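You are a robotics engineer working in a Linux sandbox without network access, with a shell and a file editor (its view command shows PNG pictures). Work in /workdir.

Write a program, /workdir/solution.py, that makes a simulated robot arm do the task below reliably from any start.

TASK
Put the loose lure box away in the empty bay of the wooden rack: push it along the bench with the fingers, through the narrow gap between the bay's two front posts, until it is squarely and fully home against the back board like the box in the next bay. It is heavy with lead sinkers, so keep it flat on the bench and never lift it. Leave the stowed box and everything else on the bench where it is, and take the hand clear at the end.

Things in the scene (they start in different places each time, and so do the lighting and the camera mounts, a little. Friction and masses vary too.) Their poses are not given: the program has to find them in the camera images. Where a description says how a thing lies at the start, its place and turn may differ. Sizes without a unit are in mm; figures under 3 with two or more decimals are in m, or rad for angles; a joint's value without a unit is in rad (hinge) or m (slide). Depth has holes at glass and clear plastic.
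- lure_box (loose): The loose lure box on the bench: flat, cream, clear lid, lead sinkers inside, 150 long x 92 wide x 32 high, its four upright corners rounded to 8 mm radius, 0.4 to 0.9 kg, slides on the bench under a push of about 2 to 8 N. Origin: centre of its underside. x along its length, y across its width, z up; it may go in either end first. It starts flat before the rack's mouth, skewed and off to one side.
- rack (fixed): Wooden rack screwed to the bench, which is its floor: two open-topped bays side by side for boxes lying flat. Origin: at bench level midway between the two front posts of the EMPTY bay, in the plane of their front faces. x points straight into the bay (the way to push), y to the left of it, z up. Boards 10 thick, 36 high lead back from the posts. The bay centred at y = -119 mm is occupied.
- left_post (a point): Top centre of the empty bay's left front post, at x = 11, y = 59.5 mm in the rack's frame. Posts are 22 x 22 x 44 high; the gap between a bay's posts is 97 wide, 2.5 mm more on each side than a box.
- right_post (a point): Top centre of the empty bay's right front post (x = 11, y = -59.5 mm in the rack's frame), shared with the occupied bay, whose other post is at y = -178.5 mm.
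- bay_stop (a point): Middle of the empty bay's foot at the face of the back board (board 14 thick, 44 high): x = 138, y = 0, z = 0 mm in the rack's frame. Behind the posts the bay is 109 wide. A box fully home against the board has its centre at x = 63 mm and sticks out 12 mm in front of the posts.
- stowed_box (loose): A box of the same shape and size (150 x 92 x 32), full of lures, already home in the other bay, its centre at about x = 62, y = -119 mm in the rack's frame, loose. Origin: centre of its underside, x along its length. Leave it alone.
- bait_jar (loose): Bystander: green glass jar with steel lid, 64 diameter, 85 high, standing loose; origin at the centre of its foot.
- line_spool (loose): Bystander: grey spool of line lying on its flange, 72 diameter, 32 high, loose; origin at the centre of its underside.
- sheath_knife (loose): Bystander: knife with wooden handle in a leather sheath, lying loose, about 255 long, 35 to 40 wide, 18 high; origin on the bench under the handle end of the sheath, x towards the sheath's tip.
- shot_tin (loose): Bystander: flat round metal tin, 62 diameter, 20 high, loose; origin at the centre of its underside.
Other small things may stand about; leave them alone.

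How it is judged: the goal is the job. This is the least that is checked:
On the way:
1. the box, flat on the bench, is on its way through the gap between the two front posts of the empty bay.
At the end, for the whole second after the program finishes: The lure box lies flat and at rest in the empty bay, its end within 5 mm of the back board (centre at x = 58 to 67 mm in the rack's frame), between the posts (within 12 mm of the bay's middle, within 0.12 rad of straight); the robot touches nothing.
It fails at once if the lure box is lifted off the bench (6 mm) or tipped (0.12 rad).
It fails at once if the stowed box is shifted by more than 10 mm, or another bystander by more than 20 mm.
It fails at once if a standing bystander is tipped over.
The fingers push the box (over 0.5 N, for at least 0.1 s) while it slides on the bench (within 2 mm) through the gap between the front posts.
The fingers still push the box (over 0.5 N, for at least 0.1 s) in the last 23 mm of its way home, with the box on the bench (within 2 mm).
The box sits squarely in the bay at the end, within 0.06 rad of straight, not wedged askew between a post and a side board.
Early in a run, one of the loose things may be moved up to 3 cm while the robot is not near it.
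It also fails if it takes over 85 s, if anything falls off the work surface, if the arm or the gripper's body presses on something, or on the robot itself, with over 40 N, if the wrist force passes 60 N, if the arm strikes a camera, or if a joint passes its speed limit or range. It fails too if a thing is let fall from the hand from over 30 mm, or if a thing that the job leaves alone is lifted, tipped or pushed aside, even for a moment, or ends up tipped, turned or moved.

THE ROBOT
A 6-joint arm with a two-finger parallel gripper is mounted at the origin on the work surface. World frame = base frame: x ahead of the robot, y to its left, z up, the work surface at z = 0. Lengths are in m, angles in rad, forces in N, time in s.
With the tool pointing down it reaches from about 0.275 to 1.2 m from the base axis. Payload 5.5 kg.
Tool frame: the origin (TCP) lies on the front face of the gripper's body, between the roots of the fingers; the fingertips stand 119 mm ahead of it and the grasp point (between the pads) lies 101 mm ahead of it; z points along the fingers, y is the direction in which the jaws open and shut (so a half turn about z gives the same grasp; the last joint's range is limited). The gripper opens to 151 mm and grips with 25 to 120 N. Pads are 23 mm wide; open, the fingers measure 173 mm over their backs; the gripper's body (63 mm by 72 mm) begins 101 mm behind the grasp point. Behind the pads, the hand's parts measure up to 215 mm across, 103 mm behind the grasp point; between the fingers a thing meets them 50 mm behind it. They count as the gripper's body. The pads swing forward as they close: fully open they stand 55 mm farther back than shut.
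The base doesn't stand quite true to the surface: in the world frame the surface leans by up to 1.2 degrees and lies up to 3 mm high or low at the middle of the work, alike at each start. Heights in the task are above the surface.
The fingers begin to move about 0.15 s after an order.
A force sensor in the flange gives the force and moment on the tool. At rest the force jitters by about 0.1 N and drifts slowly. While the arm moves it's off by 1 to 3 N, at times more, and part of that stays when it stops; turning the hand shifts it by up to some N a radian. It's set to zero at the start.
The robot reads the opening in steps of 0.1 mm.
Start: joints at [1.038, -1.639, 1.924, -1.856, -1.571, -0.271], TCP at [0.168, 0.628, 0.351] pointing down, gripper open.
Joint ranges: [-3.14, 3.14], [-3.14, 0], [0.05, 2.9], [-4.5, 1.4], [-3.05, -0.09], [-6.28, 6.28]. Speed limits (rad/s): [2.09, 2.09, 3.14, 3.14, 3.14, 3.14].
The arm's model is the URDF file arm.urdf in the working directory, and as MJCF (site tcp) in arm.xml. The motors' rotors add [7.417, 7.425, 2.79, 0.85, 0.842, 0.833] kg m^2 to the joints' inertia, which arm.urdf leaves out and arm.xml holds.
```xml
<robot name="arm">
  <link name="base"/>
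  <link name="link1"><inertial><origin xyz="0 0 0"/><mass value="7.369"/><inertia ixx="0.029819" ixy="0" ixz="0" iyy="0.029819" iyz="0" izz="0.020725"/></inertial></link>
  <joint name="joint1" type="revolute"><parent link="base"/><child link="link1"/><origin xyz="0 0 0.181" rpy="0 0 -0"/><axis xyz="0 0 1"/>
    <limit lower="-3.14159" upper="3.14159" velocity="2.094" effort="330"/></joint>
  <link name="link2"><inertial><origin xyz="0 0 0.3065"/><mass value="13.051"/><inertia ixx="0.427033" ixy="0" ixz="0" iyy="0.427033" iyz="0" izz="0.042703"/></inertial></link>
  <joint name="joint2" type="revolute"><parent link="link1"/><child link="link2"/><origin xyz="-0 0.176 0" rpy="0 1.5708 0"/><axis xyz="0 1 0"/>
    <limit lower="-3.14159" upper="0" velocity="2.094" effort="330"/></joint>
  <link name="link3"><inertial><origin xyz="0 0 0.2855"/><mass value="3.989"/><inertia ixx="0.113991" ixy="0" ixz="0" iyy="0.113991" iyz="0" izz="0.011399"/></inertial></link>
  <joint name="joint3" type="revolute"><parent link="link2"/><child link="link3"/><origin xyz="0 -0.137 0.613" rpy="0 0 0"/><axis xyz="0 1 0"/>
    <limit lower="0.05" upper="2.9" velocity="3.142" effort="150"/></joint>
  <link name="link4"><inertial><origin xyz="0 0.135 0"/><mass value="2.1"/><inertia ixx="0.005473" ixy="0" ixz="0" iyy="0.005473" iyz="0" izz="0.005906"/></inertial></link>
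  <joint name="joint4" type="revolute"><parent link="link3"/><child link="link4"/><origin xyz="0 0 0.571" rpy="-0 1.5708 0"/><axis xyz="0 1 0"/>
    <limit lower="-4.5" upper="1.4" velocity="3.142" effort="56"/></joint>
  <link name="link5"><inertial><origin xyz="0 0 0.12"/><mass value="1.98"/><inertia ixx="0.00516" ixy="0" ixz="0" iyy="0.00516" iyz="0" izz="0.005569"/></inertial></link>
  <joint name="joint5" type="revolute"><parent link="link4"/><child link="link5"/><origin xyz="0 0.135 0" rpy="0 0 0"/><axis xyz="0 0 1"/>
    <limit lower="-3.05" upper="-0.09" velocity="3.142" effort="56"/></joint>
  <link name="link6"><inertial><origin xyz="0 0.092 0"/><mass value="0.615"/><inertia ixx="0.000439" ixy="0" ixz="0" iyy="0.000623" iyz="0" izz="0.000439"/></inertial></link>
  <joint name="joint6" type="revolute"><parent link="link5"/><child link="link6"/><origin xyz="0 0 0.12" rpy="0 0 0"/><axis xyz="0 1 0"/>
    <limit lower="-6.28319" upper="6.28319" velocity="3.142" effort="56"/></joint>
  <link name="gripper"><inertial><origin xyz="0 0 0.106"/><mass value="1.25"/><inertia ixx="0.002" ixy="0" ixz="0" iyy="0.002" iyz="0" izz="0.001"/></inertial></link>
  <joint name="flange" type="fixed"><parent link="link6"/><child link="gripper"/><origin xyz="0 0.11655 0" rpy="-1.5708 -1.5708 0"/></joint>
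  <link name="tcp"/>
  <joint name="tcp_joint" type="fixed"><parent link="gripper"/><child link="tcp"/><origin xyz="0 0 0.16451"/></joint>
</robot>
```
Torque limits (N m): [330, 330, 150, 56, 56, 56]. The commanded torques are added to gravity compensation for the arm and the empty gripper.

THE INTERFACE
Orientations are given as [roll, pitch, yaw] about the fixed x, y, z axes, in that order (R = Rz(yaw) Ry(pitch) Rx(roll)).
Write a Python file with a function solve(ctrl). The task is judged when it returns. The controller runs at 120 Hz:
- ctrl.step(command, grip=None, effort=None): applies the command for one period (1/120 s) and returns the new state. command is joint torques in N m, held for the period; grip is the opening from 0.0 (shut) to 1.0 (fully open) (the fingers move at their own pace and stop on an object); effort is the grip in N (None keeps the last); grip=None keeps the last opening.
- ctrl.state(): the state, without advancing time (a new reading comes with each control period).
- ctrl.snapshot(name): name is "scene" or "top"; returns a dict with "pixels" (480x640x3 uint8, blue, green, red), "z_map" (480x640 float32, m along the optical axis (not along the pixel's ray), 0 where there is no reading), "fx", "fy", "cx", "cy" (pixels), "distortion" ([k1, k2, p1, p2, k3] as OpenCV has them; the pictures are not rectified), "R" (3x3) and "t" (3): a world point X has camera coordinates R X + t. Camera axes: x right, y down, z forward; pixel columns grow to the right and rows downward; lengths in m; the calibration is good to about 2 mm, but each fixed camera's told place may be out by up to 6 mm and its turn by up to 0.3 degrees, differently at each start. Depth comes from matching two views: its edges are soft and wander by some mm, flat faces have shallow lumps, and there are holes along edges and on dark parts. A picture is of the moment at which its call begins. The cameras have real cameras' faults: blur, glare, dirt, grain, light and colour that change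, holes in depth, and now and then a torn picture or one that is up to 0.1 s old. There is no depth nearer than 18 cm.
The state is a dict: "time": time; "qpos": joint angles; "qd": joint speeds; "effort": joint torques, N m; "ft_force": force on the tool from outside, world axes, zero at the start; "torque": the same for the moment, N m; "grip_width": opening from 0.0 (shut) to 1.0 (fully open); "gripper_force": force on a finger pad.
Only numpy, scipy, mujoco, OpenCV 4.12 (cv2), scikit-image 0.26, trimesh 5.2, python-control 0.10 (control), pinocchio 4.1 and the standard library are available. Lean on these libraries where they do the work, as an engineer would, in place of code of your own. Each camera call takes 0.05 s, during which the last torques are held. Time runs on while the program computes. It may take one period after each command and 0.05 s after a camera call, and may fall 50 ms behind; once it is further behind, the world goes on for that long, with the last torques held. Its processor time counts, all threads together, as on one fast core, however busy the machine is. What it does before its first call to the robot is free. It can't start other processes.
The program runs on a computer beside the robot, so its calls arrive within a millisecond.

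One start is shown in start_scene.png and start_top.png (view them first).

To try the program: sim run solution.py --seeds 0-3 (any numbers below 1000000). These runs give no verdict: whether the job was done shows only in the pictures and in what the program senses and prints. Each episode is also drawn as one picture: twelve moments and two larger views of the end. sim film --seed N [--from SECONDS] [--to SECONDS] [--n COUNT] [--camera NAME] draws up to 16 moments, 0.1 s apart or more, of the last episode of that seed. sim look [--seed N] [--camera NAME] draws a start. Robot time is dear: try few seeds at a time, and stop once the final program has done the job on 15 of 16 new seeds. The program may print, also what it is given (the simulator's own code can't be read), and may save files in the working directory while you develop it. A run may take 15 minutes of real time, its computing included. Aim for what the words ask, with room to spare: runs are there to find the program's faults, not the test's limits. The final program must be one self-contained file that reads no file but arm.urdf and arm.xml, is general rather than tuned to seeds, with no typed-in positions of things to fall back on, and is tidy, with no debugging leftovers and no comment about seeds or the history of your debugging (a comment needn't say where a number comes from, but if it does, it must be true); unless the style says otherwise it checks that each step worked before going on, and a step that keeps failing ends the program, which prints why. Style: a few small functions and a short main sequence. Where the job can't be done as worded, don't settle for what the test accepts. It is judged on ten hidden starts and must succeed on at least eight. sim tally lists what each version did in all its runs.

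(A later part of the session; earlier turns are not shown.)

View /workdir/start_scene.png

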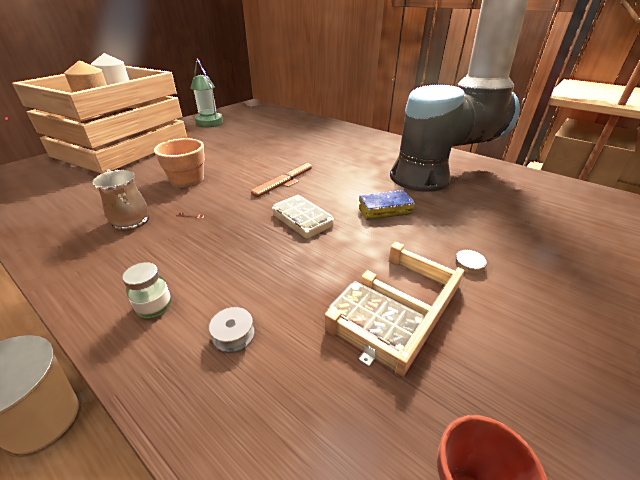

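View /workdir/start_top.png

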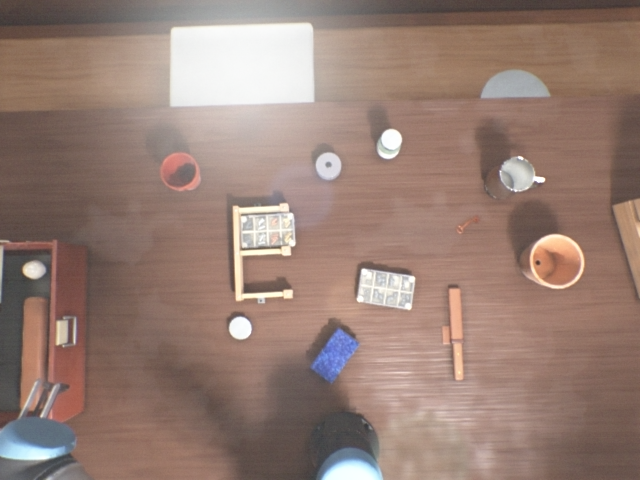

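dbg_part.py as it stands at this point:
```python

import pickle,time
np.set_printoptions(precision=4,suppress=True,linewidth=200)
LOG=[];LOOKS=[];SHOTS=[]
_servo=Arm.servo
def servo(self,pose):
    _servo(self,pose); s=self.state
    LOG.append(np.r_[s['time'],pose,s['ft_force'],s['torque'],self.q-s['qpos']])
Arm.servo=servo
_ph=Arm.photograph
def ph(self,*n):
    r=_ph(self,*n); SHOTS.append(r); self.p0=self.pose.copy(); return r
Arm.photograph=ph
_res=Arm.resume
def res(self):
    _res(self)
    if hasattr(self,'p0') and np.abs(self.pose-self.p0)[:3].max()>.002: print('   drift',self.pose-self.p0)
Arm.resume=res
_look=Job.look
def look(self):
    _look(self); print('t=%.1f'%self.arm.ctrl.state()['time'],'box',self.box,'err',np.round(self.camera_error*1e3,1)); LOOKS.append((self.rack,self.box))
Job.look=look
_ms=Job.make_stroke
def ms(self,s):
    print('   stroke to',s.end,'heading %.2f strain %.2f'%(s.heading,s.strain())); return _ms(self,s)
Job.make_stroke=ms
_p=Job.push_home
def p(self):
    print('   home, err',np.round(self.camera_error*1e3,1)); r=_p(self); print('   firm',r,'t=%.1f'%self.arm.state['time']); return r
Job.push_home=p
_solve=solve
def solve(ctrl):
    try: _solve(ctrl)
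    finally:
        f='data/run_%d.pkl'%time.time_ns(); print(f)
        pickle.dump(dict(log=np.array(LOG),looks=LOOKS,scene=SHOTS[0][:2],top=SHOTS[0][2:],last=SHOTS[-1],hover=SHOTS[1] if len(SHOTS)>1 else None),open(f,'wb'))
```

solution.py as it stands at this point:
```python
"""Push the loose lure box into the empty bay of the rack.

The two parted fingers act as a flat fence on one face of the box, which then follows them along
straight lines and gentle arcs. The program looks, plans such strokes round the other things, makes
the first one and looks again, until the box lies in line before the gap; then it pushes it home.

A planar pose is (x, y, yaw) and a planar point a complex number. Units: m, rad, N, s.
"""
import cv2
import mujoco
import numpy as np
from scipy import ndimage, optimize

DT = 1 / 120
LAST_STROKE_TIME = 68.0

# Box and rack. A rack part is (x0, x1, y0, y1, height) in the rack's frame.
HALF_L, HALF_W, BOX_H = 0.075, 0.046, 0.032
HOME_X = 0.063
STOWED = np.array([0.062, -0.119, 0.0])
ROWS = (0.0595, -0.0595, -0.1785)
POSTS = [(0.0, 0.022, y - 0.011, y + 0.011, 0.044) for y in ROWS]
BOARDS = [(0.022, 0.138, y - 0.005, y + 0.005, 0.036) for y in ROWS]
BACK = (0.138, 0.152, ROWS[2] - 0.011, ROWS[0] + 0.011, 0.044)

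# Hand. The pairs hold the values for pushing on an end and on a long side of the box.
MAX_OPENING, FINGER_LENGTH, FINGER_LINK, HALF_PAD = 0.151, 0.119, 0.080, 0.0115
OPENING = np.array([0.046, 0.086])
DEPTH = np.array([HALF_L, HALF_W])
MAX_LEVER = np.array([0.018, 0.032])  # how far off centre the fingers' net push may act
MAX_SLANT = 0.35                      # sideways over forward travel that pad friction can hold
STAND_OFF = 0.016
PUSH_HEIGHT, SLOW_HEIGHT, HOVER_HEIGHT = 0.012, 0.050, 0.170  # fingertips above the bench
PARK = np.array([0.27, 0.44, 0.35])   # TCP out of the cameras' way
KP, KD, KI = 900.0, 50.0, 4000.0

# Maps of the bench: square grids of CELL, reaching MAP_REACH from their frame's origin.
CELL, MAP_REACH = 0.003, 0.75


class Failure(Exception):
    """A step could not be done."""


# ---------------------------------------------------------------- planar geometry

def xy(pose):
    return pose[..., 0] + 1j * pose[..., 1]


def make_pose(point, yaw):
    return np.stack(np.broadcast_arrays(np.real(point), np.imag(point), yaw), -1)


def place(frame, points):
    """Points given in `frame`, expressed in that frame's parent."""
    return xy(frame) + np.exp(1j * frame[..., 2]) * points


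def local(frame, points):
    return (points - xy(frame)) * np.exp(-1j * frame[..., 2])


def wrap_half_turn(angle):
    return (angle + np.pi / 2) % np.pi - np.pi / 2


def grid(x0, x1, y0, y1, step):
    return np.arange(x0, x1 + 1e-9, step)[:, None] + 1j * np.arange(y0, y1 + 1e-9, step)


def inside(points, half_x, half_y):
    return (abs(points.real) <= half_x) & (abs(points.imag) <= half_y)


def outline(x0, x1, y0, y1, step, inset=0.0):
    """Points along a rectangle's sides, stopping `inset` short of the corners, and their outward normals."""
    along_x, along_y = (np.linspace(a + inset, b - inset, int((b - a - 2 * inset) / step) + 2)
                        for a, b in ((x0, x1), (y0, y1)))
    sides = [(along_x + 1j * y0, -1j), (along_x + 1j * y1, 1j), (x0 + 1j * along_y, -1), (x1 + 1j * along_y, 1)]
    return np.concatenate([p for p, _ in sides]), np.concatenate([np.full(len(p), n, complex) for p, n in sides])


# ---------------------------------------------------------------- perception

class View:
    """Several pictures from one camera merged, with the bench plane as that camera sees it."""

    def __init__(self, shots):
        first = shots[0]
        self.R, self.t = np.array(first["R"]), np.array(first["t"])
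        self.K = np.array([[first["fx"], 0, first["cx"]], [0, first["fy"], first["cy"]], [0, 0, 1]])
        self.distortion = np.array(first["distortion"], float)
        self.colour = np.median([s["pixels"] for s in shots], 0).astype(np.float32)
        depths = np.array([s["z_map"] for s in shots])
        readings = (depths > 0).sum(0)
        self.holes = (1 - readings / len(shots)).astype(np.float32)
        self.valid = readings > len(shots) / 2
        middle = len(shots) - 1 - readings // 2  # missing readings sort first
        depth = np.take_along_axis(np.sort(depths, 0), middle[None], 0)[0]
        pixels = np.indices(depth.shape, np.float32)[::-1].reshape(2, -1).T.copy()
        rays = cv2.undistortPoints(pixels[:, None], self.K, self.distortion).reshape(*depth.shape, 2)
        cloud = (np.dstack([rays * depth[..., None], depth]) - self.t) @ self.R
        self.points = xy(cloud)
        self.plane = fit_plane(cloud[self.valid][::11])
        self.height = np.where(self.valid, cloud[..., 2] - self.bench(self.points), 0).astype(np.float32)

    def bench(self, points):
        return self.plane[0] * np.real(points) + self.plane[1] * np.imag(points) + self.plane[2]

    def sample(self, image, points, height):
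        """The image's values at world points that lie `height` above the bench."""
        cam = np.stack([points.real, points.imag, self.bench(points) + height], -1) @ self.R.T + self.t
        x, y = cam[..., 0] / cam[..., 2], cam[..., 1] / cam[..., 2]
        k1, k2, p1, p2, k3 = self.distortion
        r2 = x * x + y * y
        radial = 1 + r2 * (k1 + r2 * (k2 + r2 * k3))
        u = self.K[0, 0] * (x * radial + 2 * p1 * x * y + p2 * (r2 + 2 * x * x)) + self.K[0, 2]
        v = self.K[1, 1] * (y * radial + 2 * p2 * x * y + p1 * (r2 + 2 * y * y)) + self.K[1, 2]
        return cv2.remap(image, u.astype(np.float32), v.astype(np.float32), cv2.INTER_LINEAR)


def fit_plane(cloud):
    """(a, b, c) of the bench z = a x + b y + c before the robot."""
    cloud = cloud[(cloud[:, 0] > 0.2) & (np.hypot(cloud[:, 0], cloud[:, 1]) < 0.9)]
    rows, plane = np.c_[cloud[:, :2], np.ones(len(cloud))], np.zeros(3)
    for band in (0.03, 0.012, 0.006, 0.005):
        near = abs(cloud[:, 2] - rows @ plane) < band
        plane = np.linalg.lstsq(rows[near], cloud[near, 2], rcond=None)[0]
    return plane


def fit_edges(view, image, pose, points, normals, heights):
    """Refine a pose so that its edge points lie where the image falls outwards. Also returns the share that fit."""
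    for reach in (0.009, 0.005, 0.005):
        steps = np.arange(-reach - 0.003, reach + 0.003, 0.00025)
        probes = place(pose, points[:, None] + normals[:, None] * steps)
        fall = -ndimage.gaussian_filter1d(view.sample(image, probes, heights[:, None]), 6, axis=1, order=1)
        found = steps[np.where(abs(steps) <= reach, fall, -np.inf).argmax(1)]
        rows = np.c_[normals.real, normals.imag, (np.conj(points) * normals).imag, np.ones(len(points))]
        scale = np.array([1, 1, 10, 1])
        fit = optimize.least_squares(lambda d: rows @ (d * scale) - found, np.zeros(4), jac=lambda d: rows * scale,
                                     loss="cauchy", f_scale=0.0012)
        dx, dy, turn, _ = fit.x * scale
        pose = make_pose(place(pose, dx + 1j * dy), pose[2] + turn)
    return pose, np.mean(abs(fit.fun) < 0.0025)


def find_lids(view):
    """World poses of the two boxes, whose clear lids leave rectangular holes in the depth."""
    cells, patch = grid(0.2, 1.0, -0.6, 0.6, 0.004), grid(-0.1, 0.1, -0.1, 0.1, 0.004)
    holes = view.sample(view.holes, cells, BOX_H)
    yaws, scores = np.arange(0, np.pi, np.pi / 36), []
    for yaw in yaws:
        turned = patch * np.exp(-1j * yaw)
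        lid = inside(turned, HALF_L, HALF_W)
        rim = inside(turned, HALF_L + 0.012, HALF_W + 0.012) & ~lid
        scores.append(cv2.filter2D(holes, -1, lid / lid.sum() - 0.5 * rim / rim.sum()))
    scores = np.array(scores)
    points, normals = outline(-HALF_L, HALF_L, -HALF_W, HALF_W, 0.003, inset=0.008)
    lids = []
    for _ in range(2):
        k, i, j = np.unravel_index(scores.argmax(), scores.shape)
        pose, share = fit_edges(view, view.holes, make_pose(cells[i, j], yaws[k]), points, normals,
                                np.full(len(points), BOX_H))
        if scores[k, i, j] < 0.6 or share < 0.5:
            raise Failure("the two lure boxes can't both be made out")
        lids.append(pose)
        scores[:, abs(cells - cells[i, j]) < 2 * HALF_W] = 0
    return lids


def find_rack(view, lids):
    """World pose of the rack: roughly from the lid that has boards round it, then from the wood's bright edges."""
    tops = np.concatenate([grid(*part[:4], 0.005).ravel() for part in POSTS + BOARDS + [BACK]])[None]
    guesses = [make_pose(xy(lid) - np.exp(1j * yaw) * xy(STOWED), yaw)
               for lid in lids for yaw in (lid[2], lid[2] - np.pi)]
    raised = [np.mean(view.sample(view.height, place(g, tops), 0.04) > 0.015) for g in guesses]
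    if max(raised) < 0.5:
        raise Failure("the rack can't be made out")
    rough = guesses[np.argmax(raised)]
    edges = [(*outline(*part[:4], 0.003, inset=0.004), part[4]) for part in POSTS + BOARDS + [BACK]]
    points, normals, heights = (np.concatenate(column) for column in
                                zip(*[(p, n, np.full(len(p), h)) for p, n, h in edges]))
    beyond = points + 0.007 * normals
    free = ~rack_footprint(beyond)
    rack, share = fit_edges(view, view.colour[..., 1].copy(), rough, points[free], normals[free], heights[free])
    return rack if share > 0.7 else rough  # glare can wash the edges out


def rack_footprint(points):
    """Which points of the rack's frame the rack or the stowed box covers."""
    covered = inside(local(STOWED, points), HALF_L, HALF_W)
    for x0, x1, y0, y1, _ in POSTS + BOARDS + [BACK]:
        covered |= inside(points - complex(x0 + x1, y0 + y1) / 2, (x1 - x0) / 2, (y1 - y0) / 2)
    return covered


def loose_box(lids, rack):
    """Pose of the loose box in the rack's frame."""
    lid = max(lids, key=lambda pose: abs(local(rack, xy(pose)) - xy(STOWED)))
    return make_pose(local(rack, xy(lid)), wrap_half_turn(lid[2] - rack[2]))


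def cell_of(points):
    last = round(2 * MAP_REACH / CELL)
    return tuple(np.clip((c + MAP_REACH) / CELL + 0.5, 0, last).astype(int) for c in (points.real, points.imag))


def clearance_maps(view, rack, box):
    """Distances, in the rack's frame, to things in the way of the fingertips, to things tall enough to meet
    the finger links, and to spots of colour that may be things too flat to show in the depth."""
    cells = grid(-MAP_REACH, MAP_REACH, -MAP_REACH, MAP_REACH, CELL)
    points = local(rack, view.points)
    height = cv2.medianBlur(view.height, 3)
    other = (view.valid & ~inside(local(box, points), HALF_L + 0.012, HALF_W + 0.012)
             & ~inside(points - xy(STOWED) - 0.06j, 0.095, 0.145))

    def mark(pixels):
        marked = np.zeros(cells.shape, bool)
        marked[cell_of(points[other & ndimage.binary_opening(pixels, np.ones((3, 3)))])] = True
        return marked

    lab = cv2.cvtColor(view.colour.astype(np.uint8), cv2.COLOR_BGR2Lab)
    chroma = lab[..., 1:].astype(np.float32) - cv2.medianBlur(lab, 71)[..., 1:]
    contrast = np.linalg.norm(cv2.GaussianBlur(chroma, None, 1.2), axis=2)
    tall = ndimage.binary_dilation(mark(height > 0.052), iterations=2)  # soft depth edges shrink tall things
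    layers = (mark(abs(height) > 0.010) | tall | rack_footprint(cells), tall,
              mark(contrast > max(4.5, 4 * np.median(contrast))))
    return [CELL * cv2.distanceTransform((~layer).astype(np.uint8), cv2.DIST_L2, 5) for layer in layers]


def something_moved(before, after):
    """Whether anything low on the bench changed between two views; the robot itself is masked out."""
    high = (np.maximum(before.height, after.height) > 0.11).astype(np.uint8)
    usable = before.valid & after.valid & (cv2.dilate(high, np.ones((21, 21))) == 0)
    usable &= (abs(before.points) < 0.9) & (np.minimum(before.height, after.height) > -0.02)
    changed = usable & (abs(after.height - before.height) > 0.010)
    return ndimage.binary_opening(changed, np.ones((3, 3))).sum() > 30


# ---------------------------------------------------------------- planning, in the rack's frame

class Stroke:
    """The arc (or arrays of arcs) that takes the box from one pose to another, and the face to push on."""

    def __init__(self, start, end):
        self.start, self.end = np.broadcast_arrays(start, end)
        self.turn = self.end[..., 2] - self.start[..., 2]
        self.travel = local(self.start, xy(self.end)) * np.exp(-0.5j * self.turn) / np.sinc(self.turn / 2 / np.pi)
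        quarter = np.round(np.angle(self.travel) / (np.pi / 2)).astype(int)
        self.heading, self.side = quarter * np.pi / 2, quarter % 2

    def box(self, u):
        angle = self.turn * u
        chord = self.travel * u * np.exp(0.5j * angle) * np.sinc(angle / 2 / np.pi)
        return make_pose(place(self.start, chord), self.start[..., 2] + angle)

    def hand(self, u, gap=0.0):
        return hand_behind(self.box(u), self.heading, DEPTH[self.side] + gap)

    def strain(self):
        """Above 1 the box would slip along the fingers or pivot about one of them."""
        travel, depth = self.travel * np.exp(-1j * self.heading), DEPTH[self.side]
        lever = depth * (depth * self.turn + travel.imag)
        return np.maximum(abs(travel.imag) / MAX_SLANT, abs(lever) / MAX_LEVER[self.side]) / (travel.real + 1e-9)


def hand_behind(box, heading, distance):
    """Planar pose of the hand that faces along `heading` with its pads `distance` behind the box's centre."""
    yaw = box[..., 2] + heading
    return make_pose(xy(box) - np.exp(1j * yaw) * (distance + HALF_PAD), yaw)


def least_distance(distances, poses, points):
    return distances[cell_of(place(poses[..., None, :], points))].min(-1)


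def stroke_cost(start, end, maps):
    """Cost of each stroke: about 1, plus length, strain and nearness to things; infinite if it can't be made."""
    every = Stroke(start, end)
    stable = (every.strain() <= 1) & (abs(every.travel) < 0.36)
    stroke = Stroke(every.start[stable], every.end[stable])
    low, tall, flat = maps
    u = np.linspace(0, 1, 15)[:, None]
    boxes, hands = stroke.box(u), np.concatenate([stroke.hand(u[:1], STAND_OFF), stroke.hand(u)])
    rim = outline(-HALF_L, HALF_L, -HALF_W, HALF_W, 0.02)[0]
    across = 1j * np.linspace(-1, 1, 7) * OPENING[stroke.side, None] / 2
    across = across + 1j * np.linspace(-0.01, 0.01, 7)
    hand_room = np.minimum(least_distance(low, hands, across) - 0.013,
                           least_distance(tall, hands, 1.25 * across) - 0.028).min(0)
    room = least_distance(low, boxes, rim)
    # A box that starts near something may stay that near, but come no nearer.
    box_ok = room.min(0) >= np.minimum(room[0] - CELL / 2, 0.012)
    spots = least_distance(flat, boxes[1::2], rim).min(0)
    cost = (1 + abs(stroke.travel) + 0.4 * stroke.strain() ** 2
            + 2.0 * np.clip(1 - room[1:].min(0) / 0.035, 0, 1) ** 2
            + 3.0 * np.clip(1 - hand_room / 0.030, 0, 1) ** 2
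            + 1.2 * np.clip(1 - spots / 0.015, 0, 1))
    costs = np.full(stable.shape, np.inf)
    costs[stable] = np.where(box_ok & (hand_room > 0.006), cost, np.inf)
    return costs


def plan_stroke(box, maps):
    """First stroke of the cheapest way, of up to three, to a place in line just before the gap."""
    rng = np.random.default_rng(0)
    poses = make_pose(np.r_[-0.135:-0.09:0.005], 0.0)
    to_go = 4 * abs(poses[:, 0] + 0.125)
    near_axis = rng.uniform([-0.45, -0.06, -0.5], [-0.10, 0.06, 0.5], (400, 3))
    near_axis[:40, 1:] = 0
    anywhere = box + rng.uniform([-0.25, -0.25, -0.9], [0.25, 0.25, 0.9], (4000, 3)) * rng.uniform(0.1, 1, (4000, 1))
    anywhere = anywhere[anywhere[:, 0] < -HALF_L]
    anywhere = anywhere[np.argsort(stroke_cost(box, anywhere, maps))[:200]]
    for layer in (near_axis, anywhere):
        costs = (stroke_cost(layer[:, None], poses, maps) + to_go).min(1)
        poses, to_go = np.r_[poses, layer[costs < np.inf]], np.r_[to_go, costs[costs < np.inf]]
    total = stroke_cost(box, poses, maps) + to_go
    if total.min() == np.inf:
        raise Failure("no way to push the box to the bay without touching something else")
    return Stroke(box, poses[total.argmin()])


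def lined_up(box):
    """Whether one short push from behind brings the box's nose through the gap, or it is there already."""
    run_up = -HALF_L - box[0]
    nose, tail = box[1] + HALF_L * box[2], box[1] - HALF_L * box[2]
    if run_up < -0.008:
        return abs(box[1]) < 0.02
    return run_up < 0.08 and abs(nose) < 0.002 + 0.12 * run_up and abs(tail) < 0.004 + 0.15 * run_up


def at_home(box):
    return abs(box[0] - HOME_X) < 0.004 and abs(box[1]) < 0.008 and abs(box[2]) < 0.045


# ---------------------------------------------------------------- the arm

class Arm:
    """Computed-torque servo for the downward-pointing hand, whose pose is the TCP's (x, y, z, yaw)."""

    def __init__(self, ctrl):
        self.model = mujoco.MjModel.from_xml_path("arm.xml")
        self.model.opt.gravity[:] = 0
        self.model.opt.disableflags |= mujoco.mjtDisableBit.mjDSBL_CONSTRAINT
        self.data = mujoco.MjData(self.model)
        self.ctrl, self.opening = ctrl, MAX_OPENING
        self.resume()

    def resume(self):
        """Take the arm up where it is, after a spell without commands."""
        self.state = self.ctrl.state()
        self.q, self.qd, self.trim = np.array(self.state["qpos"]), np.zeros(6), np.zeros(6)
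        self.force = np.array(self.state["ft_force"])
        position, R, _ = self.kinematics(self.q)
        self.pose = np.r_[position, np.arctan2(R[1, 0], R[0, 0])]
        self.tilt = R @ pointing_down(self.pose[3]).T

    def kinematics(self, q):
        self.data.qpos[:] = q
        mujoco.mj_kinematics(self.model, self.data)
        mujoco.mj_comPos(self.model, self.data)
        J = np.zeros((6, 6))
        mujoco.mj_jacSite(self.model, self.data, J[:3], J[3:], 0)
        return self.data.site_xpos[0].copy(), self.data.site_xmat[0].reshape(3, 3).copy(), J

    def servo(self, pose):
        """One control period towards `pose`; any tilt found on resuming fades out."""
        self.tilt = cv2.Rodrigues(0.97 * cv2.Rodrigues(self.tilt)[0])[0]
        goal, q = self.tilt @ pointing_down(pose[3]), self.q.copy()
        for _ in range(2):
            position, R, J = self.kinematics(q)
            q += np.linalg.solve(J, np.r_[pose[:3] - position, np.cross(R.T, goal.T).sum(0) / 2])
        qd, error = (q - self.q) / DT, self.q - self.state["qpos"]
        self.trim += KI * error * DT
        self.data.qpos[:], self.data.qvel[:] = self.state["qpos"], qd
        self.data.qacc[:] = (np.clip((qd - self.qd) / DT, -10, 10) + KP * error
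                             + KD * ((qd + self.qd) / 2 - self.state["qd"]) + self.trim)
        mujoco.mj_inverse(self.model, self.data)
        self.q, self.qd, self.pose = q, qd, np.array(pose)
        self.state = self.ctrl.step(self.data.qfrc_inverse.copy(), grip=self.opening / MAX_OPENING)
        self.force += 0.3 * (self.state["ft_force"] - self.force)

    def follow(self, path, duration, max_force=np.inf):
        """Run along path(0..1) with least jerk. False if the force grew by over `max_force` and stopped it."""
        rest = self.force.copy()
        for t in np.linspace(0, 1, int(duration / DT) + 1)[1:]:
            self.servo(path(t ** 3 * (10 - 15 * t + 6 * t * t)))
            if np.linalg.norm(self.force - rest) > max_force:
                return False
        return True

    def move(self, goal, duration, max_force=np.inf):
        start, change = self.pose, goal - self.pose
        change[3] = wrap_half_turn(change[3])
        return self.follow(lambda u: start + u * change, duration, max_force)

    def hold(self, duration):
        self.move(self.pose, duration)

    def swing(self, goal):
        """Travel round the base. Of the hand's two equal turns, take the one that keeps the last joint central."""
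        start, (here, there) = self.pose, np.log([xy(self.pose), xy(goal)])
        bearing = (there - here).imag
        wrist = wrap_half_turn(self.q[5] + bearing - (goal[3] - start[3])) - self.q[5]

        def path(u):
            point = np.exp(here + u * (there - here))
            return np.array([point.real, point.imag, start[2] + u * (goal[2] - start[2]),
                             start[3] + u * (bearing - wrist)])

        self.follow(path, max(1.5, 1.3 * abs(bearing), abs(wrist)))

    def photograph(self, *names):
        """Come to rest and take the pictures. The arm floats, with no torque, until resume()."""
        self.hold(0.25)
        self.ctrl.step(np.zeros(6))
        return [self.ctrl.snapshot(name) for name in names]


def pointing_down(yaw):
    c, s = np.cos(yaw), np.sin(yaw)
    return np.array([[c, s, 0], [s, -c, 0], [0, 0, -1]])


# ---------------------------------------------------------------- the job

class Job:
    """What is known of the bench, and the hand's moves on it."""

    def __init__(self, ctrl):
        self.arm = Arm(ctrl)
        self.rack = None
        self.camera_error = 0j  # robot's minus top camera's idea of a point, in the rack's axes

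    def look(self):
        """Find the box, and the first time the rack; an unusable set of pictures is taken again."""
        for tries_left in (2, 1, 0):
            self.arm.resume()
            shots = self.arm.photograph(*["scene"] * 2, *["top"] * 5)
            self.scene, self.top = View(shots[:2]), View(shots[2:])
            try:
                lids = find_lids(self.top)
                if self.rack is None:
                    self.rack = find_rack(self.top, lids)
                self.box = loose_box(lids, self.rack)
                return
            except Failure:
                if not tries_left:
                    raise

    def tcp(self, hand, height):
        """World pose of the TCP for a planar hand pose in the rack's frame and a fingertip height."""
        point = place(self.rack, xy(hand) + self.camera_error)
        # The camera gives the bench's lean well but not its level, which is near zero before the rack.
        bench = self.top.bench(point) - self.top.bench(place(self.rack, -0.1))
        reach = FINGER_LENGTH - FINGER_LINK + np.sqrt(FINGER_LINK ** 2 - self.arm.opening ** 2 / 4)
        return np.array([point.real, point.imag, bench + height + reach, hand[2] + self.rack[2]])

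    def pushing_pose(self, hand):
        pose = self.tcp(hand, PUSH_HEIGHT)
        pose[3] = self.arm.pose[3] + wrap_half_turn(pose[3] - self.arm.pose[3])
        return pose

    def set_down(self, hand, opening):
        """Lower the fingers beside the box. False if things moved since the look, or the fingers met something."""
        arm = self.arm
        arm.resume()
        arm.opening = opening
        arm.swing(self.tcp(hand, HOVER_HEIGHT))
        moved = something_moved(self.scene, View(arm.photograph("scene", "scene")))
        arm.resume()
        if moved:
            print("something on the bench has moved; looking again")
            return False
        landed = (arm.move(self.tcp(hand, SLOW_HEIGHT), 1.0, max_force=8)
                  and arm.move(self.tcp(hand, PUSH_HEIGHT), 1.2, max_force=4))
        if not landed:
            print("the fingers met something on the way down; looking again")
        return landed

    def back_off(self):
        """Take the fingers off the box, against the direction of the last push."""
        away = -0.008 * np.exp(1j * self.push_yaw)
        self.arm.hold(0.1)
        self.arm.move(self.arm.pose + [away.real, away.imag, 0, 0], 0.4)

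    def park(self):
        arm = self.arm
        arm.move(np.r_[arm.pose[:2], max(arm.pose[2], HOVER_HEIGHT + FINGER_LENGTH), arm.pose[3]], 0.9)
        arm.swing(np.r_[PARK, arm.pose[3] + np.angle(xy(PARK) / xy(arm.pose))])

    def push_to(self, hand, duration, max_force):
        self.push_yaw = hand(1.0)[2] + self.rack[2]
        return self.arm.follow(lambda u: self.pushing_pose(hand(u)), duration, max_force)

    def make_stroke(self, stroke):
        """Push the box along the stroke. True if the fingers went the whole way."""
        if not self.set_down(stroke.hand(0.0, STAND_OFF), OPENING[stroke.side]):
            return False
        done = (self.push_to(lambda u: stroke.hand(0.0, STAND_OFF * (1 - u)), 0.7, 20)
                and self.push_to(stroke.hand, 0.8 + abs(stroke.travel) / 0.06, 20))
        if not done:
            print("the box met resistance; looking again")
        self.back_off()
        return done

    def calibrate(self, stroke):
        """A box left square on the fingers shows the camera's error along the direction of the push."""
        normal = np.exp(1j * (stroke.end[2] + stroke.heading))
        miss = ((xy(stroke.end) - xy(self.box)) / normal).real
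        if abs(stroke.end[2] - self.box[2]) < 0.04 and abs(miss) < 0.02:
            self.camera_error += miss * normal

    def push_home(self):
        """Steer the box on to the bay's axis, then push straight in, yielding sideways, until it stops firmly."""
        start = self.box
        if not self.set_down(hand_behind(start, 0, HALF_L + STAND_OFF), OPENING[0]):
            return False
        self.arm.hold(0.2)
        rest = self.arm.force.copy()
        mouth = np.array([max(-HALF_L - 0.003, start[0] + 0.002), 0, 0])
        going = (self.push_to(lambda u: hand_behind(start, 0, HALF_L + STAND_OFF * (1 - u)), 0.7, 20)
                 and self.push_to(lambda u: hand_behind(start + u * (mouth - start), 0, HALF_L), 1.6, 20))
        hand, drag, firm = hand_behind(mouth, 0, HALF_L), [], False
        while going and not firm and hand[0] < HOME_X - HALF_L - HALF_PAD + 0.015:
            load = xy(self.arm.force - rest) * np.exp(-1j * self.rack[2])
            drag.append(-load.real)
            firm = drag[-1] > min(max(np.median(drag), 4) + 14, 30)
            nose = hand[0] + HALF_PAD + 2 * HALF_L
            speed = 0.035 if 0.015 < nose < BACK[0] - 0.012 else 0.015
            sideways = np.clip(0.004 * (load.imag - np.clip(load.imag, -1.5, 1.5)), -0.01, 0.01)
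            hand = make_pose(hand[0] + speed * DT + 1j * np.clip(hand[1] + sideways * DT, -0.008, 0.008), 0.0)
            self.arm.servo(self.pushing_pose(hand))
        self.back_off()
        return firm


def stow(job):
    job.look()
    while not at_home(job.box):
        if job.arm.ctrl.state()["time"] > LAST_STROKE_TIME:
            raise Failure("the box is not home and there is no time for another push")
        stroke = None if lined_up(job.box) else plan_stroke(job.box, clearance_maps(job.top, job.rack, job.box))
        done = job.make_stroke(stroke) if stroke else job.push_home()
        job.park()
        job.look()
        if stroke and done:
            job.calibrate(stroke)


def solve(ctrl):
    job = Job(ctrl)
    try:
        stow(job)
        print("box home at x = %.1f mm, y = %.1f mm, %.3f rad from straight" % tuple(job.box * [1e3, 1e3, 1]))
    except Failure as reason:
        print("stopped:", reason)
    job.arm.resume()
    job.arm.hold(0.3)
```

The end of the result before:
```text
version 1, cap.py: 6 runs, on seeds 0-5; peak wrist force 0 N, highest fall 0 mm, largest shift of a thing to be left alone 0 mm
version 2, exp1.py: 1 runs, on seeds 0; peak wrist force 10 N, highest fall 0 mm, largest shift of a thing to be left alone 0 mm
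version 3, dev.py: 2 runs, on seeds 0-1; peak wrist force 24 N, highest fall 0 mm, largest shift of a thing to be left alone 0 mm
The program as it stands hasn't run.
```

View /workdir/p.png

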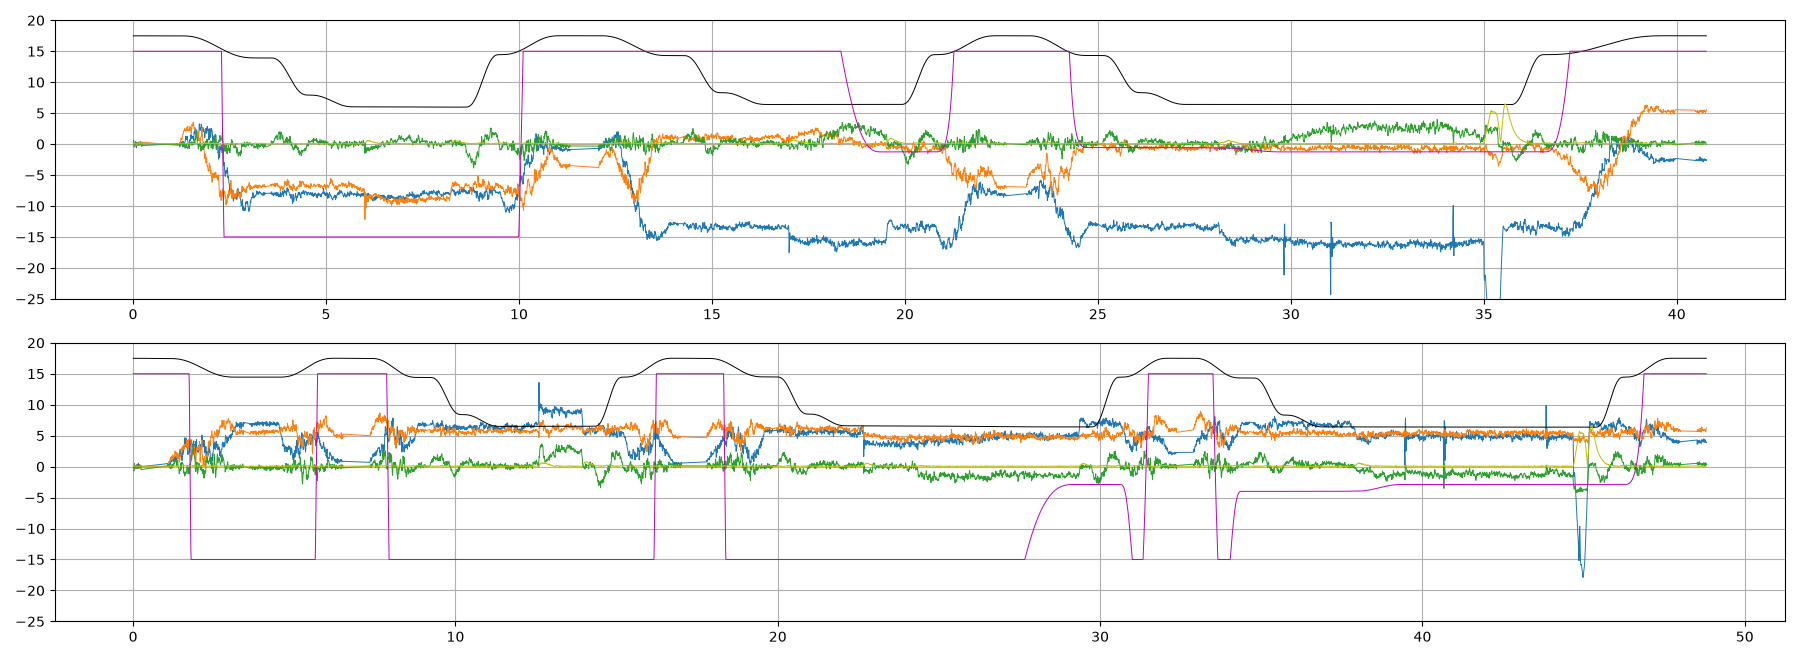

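```bash
cd /workdir; sim film --seed 0 --from 3.0 --to 6.0 --n 16 --camera scene; python3 - <<'E'
import pickle,glob,numpy as np,cv2
from solution import *
for f in sorted(glob.glob('data/run*')):
    d=pickle.load(open(f,'rb'));a=View(d['scene']);b=View(d['hover'])
    print(find_lids(a),find_lids(b),something_moved(a,b))
E
ls -t pics | head -1
```

```text
picture: /workdir/pics/part_0_0.png
[array([ 0.56861245, -0.11030062,  1.0734052 ]), array([0.71096428, 0.13229794, 1.36165213])] [array([ 0.56870794, -0.11008684,  1.06810896]), array([0.7110712 , 0.13232233, 1.36650056])] False
[array([ 0.63413079, -0.13403281,  1.91664074]), array([0.5520804 , 0.28771663, 1.76485494])] [array([0.5519171 , 0.28767561, 1.76058418]), array([ 0.65626795, -0.14389731,  1.91534517])] True
part_0_0.png
```

View /workdir/pics/part_0_0.png

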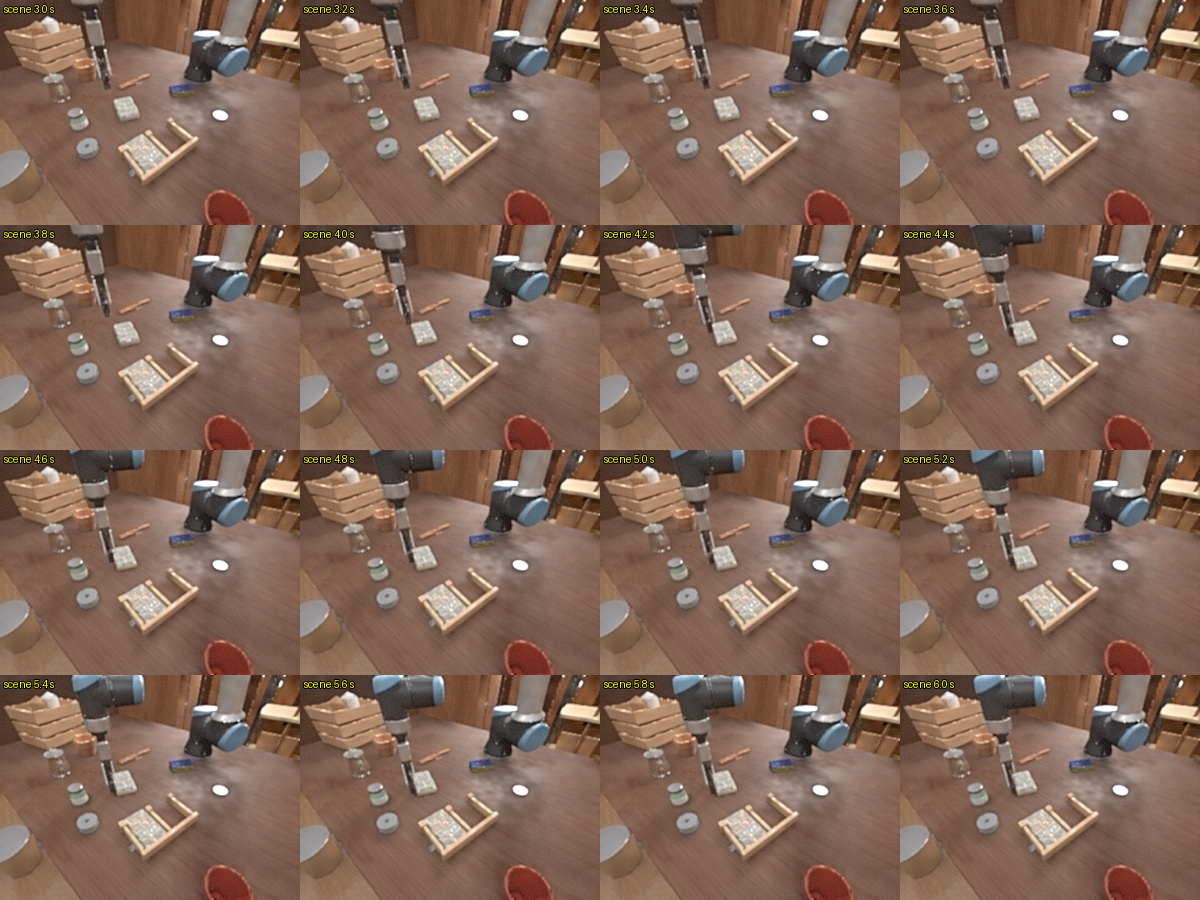

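```bash
cd /workdir; python3 - <<'E'
s=open('solution.py').read()
def rep(a,b):
    global s
    assert s.count(a)==1,a
    s=s.replace(a,b)
rep("LAST_STROKE_TIME = 68.0\n","""SETTLE_TIME = 4.5      # things may still be moved early in a run
LAST_PUSH_TIME = 67.0  # a push begun later could not be finished and checked in time
MAX_SNAGS = 3
""")
rep("KP, KD, KI","MIN_REACH = 0.275\nKP, KD, KI")
rep('''    """A step could not be done."""
''','''    """The job can't go on."""


class Snag(Exception):
    """A push was cut short; it is worth looking and trying again."""
''')
rep("""    layers = (mark(abs(height) > 0.010) | tall | rack_footprint(cells), tall,
              mark(contrast > max(4.5, 4 * np.median(contrast))))
    return [CELL * cv2.distanceTransform((~layer).astype(np.uint8), cv2.DIST_L2, 5) for layer in layers]
""","""    low = mark(abs(height) > 0.010) | tall | rack_footprint(cells) | (abs(place(rack, cells)) < MIN_REACH)
    flat = mark(contrast > max(4.5, 4 * np.median(contrast)))
    return [CELL * cv2.distanceTransform((~layer).astype(np.uint8), cv2.DIST_L2, 5) for layer in (low, tall, flat)]
""")
rep("""    across = 1j * np.linspace(-1, 1, 7) * OPENING[stroke.side, None] / 2
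    across = across + 1j * np.linspace(-0.01, 0.01, 7)
""","""    # The fingertips and their links are each covered by a row of discs along the jaw line.
    across = 1j * np.linspace(-1, 1, 7) * (OPENING[stroke.side, None] / 2 + 0.010)
""")
rep("1 + abs(stroke.travel) +","1 + 1.5 * abs(stroke.travel) +")
rep("abs(box[0] - HOME_X) < 0.004","abs(box[0] - HOME_X) < 0.003")
rep("""Of the hand's two equal turns, take the one that keeps the last joint central.""","""Of the hand's equivalent turns, take a near one that doesn't wind up the wrist.""")
rep("""        wrist = wrap_half_turn(self.q[5] + bearing - (goal[3] - start[3])) - self.q[5]
""","""        turns = wrap_half_turn(bearing - (goal[3] - start[3])) + np.array([-np.pi, 0, np.pi])
        wrist = turns[np.argmin(abs(turns) + 0.4 * abs(self.q[5] + turns))]
""")
rep('''def loose_box(''','''def half_disagreement(view, rack):
    """Half the way, in the rack's axes, to where this second camera has the rack; zero if it can't tell."""
    try:
        shift = local(rack, xy(find_rack(view, find_lids(view))))
    except Failure:
        return 0j
    return shift / 2 if abs(shift) < 0.025 else 0j


def loose_box(''')
i=s.index("class Job:")
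s=s[:i]+'''class Job:
    """What is known of the bench, and the hand's moves on it."""

    def __init__(self, ctrl):
        self.arm = Arm(ctrl)
        self.scene = self.top = self.rack = self.box = None
        self.camera_error = 0j  # the robot's idea of a point less the top camera's, in the rack's axes

    def look(self):
        """Find the box, and the first time the rack; an unusable set of pictures is taken again."""
        for tries_left in (2, 1, 0):
            self.arm.resume()
            shots = self.arm.photograph(*["scene"] * 3, *["top"] * 5)
            self.scene, self.top = View(shots[:3]), View(shots[3:])
            try:
                lids = find_lids(self.top)
                if self.rack is None:
                    self.rack = find_rack(self.top, lids)
                    self.camera_error = half_disagreement(self.scene, self.rack)
                self.box = loose_box(lids, self.rack)
                return
            except Failure:
                if not tries_left:
                    raise

    def tcp(self, hand, height):
        """World pose of the TCP for a planar hand pose in the rack's frame and a fingertip height."""
        point = place(self.rack, xy(hand) + self.camera_error)
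        # The cameras give the bench's lean well but not its level, which is near zero before the rack.
        middle = place(self.rack, -0.1)
        bench = np.mean([view.bench(point) - view.bench(middle) for view in (self.top, self.scene)])
        reach = FINGER_LENGTH - FINGER_LINK + np.sqrt(FINGER_LINK ** 2 - self.arm.opening ** 2 / 4)
        return np.array([point.real, point.imag, bench + height + reach, hand[2] + self.rack[2]])

    def set_down(self, hand, opening):
        """Lower the fingers beside the box, provided the bench is still as it was at the last look."""
        arm = self.arm
        arm.resume()
        arm.opening = opening
        arm.swing(self.tcp(hand, HOVER_HEIGHT))
        moved = something_moved(self.scene, View(arm.photograph(*["scene"] * 3)))
        arm.resume()
        if moved:
            raise Snag("something on the bench has moved")
        if not (arm.move(self.tcp(hand, SLOW_HEIGHT), 1.0, max_force=8)
                and arm.move(self.tcp(hand, PUSH_HEIGHT), 1.2, max_force=4)):
            raise Snag("the fingers met something on the way down")

    def push(self, hand, duration):
        """Take the lowered fingers along hand(0..1)."""
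        if not self.arm.follow(lambda u: self.tcp(hand(u), PUSH_HEIGHT), duration, max_force=22):
            self.back_off(hand(0.0))
            raise Snag("the box met resistance")

    def back_off(self, hand):
        """Take the fingers off the box, so that they don't drag it up as they rise."""
        away = -0.008 * np.exp(1j * (hand[2] + self.rack[2]))
        self.arm.move(self.arm.pose + [away.real, away.imag, 0, 0], 0.5)

    def park(self):
        arm = self.arm
        arm.move(np.r_[arm.pose[:2], max(arm.pose[2], HOVER_HEIGHT + FINGER_LENGTH), arm.pose[3]], 0.9)
        arm.swing(np.r_[PARK, arm.pose[3] + np.angle(xy(PARK) / xy(arm.pose))])

    def make_stroke(self, stroke):
        self.set_down(stroke.hand(0.0, STAND_OFF), OPENING[stroke.side])
        self.push(lambda u: stroke.hand(0.0, STAND_OFF * (1 - u)), 0.7)
        self.push(stroke.hand, 0.8 + abs(stroke.travel) / 0.06)
        self.back_off(stroke.hand(1.0))

    def calibrate(self, stroke):
        """A box left square on the fingers shows the camera's error along the direction of the push."""
        normal = np.exp(1j * (stroke.end[2] + stroke.heading))
        miss = ((xy(stroke.end) - xy(self.box)) / normal).real
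        if abs(stroke.end[2] - self.box[2]) < 0.04 and abs(miss) < 0.02:
            self.camera_error += miss * normal

    def push_home(self):
        """Steer the box on to the bay's axis, then push straight in, yielding sideways, until it stops firmly."""
        start = self.box
        mouth = np.array([max(-HALF_L - 0.003, start[0] + 0.002), 0, 0])
        self.set_down(hand_behind(start, 0, HALF_L + STAND_OFF), OPENING[0])
        self.arm.hold(0.2)
        rest = self.arm.force.copy()
        self.push(lambda u: hand_behind(start, 0, HALF_L + STAND_OFF * (1 - u)), 0.7)
        self.push(lambda u: hand_behind(start + u * (mouth - start), 0, HALF_L), 1.6)
        box, speed, drag = mouth, 0.0, []
        while box[0] < HOME_X + 0.015:
            load = xy(self.arm.force - rest) * np.exp(-1j * self.rack[2])
            drag.append(-load.real)
            if drag[-1] > np.clip(np.median(drag), 4, 12) + 10:
                break
            in_open_bay = 0.012 - HALF_L < box[0] < HOME_X - 0.016
            speed += 0.08 * ((0.045 if in_open_bay else 0.012) - speed)
            sideways = np.clip(0.004 * (load.imag - np.clip(load.imag, -1.5, 1.5)), -0.01, 0.01)
            box = np.array([box[0] + speed * DT, np.clip(box[1] + sideways * DT, -0.008, 0.008), 0])
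            self.arm.servo(self.tcp(hand_behind(box, 0, HALF_L), PUSH_HEIGHT))
        self.back_off(box)


def advance(job):
    """Make one push, take the hand away and see what came of it."""
    stroke = None if lined_up(job.box) else plan_stroke(job.box, clearance_maps(job.top, job.rack, job.box))
    try:
        if stroke:
            job.make_stroke(stroke)
        else:
            job.push_home()
    finally:
        job.park()
        job.look()
    if stroke:
        job.calibrate(stroke)
    elif not at_home(job.box):
        raise Snag("the box stopped short of lying squarely home")


def report(job, label):
    x, y, yaw = job.box
    print(f"{label}: box at x = {1e3 * x:.1f} mm, y = {1e3 * y:.1f} mm, yaw = {yaw:.3f} rad in the rack's frame")


def solve(ctrl):
    job, snags = Job(ctrl), 0
    job.arm.hold(SETTLE_TIME)
    try:
        job.look()
        while not at_home(job.box):
            report(job, f"{ctrl.state()['time']:.0f} s")
            if ctrl.state()["time"] > LAST_PUSH_TIME:
                raise Failure("there is no time for another push")
            try:
                advance(job)
            except Snag as snag:
                snags += 1
                print("snag:", snag)
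                if snags == MAX_SNAGS:
                    raise Failure("the pushes keep snagging") from snag
        report(job, "home")
    except Failure as reason:
        print("stopped:", reason)
    job.arm.resume()
    job.arm.hold(0.3)
'''
rep('''        """One control period towards `pose`; any tilt found on resuming fades out."""
''','''        """One control period towards `pose`. Yaw counts modulo a half turn; a tilt found on resuming fades out."""
        pose = np.r_[pose[:3], self.pose[3] + wrap_half_turn(pose[3] - self.pose[3])]
''')
rep("q, qd, np.array(pose)","q, qd, pose")
open('solution.py','w').write(s)
d=open('dbg_part.py').read()
d=d.replace("print('   drift',self.pose-self.p0)","print('   drift',self.pose-self.p0)\n    self.__dict__.pop('p0',None)").replace("[:2]","[:3]").replace("[0][2:]","[0][3:]")
d=d.replace("_look(self); print('t=%.1f'%self.arm.ctrl.state()['time'],'box',self.box,'err',np.round(self.camera_error*1e3,1));","_look(self); print('   err',np.round(self.camera_error*1e3,1));")
open('dbg_part.py','w').write(d)
E
rm data/run*; cat solution.py dbg_part.py > dev.py; sim run dev.py --seeds 9,11,14,27
```

```text
seed 9: ran (45.71 s, 1.78 s of it while the program computed)
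  peaks (forces smoothed over 0.04 s; joint_speed as a share of its limit): {'wrist_N': 13.26, 'joint_speed': 0.73}
  printed:
       err (1.1+2.7j)
    5 s: box at x = -375.6 mm, y = 173.5 mm, yaw = -0.963 rad in the rack's frame
       stroke to [-0.125  0.     0.   ] heading 0.00 strain 0.44
       err (1.1+2.7j)
    snag: something on the bench has moved
    13 s: box at x = -370.3 mm, y = 154.3 mm, yaw = -0.962 rad in the rack's frame
       stroke to [-0.125  0.     0.   ] heading 0.00 strain 0.66
       err (1.1+2.7j)
    28 s: box at x = -119.5 mm, y = -5.8 mm, yaw = -0.005 rad in the rack's frame
       home, err (-4.4+2.7j)
       firm None t=40.9
       err (-4.4+2.7j)
    home: box at x = 65.2 mm, y = -1.0 mm, yaw = -0.001 rad in the rack's frame
    data/run_1799218249329676961.pkl
seed 11: ran (59.05 s, 1.7 s of it while the program computed)
  peaks (forces smoothed over 0.04 s; joint_speed as a share of its limit): {'wrist_N': 16.41, 'joint_speed': 0.68}
  printed:
       err (0.3-2.2j)
    5 s: box at x = -400.8 mm, y = -233.6 mm, yaw = 0.179 rad in the rack's frame
       stroke to [-0.4109 -0.1719  0.3233] heading 1.57 strain 0.26
       err (0.3-2.2j)
    17 s: box at x = -389.4 mm, y = -160.2 mm, yaw = 0.339 rad in the rack's frame
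       stroke to [-0.1327 -0.0584  0.1037] heading 0.00 strain 0.45
       err (1.6-6.2j)
    31 s: box at x = -134.4 mm, y = -59.0 mm, yaw = 0.106 rad in the rack's frame
       stroke to [-0.135  0.     0.   ] heading 1.57 strain 0.18
       err (3.4-6j)
    42 s: box at x = -134.9 mm, y = -0.2 mm, yaw = 0.003 rad in the rack's frame
       home, err (3.4-5.8j)
       firm None t=54.2
       err (3.4-5.8j)
    home: box at x = 62.4 mm, y = 0.2 mm, yaw = 0.000 rad in the rack's frame
    data/run_1799218292280233261.pkl
seed 14: ran (56.53 s, 2.42 s of it while the program computed)
  peaks (forces smoothed over 0.04 s; joint_speed as a share of its limit): {'wrist_N': 13.76, 'joint_speed': 0.69}
  printed:
       err (-1.2-0.2j)
    5 s: box at x = -389.4 mm, y = -92.7 mm, yaw = -0.395 rad in the rack's frame
       stroke to [-0.1486 -0.1697 -0.3675] heading 0.00 strain 0.33
       err (-1.2-0.2j)
    snag: something on the bench has moved
    12 s: box at x = -398.1 mm, y = -112.5 mm, yaw = -0.390 rad in the rack's frame
       stroke to [-0.4752 -0.0745  0.0439] heading 3.14 strain 0.84
       err (-1.2-0.2j)
    23 s: box at x = -471.4 mm, y = -79.5 mm, yaw = 0.050 rad in the rack's frame
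       stroke to [-0.125  0.     0.   ] heading 0.00 strain 0.80
       err (-4.9-0.3j)
    39 s: box at x = -124.0 mm, y = 1.3 mm, yaw = 0.004 rad in the rack's frame
       home, err (-5.9-0.3j)
       firm None t=51.6
       err (-5.9-0.3j)
    home: box at x = 62.0 mm, y = 1.0 mm, yaw = 0.004 rad in the rack's frame
    data/run_1799218285853676151.pkl
seed 27: ran (48.51 s, 2.08 s of it while the program computed)
  peaks (forces smoothed over 0.04 s; joint_speed as a share of its limit): {'wrist_N': 13.98, 'joint_speed': 0.83}
  printed:
       err (4.1-0.3j)
    5 s: box at x = -120.5 mm, y = 38.9 mm, yaw = -0.190 rad in the rack's frame
       stroke to [-0.125  0.     0.   ] heading -1.57 strain 0.29
       err (4.1-0.3j)
    snag: something on the bench has moved
    11 s: box at x = -144.2 mm, y = 25.2 mm, yaw = -0.186 rad in the rack's frame
       stroke to [-0.1136  0.0138 -0.0548] heading 0.00 strain 0.69
       err (4.1-0.3j)
    21 s: box at x = -111.2 mm, y = 13.8 mm, yaw = -0.057 rad in the rack's frame
       stroke to [-0.11  0.    0.  ] heading -1.57 strain 0.44
       err (1.7-0.1j)
    31 s: box at x = -110.3 mm, y = -2.8 mm, yaw = 0.002 rad in the rack's frame
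       home, err (1.7+2.7j)
       firm None t=43.7
       err (1.7+2.7j)
    home: box at x = 63.6 mm, y = 0.4 mm, yaw = -0.003 rad in the rack's frame
    data/run_1799218264746613245.pkl
seed 9 drawn, picture: /workdir/pics/film_13_9.png
seed 11 drawn, picture: /workdir/pics/film_13_11.png
seed 14 drawn, picture: /workdir/pics/film_13_14.png
seed 27 drawn, picture: /workdir/pics/film_13_27.png
4 run
```

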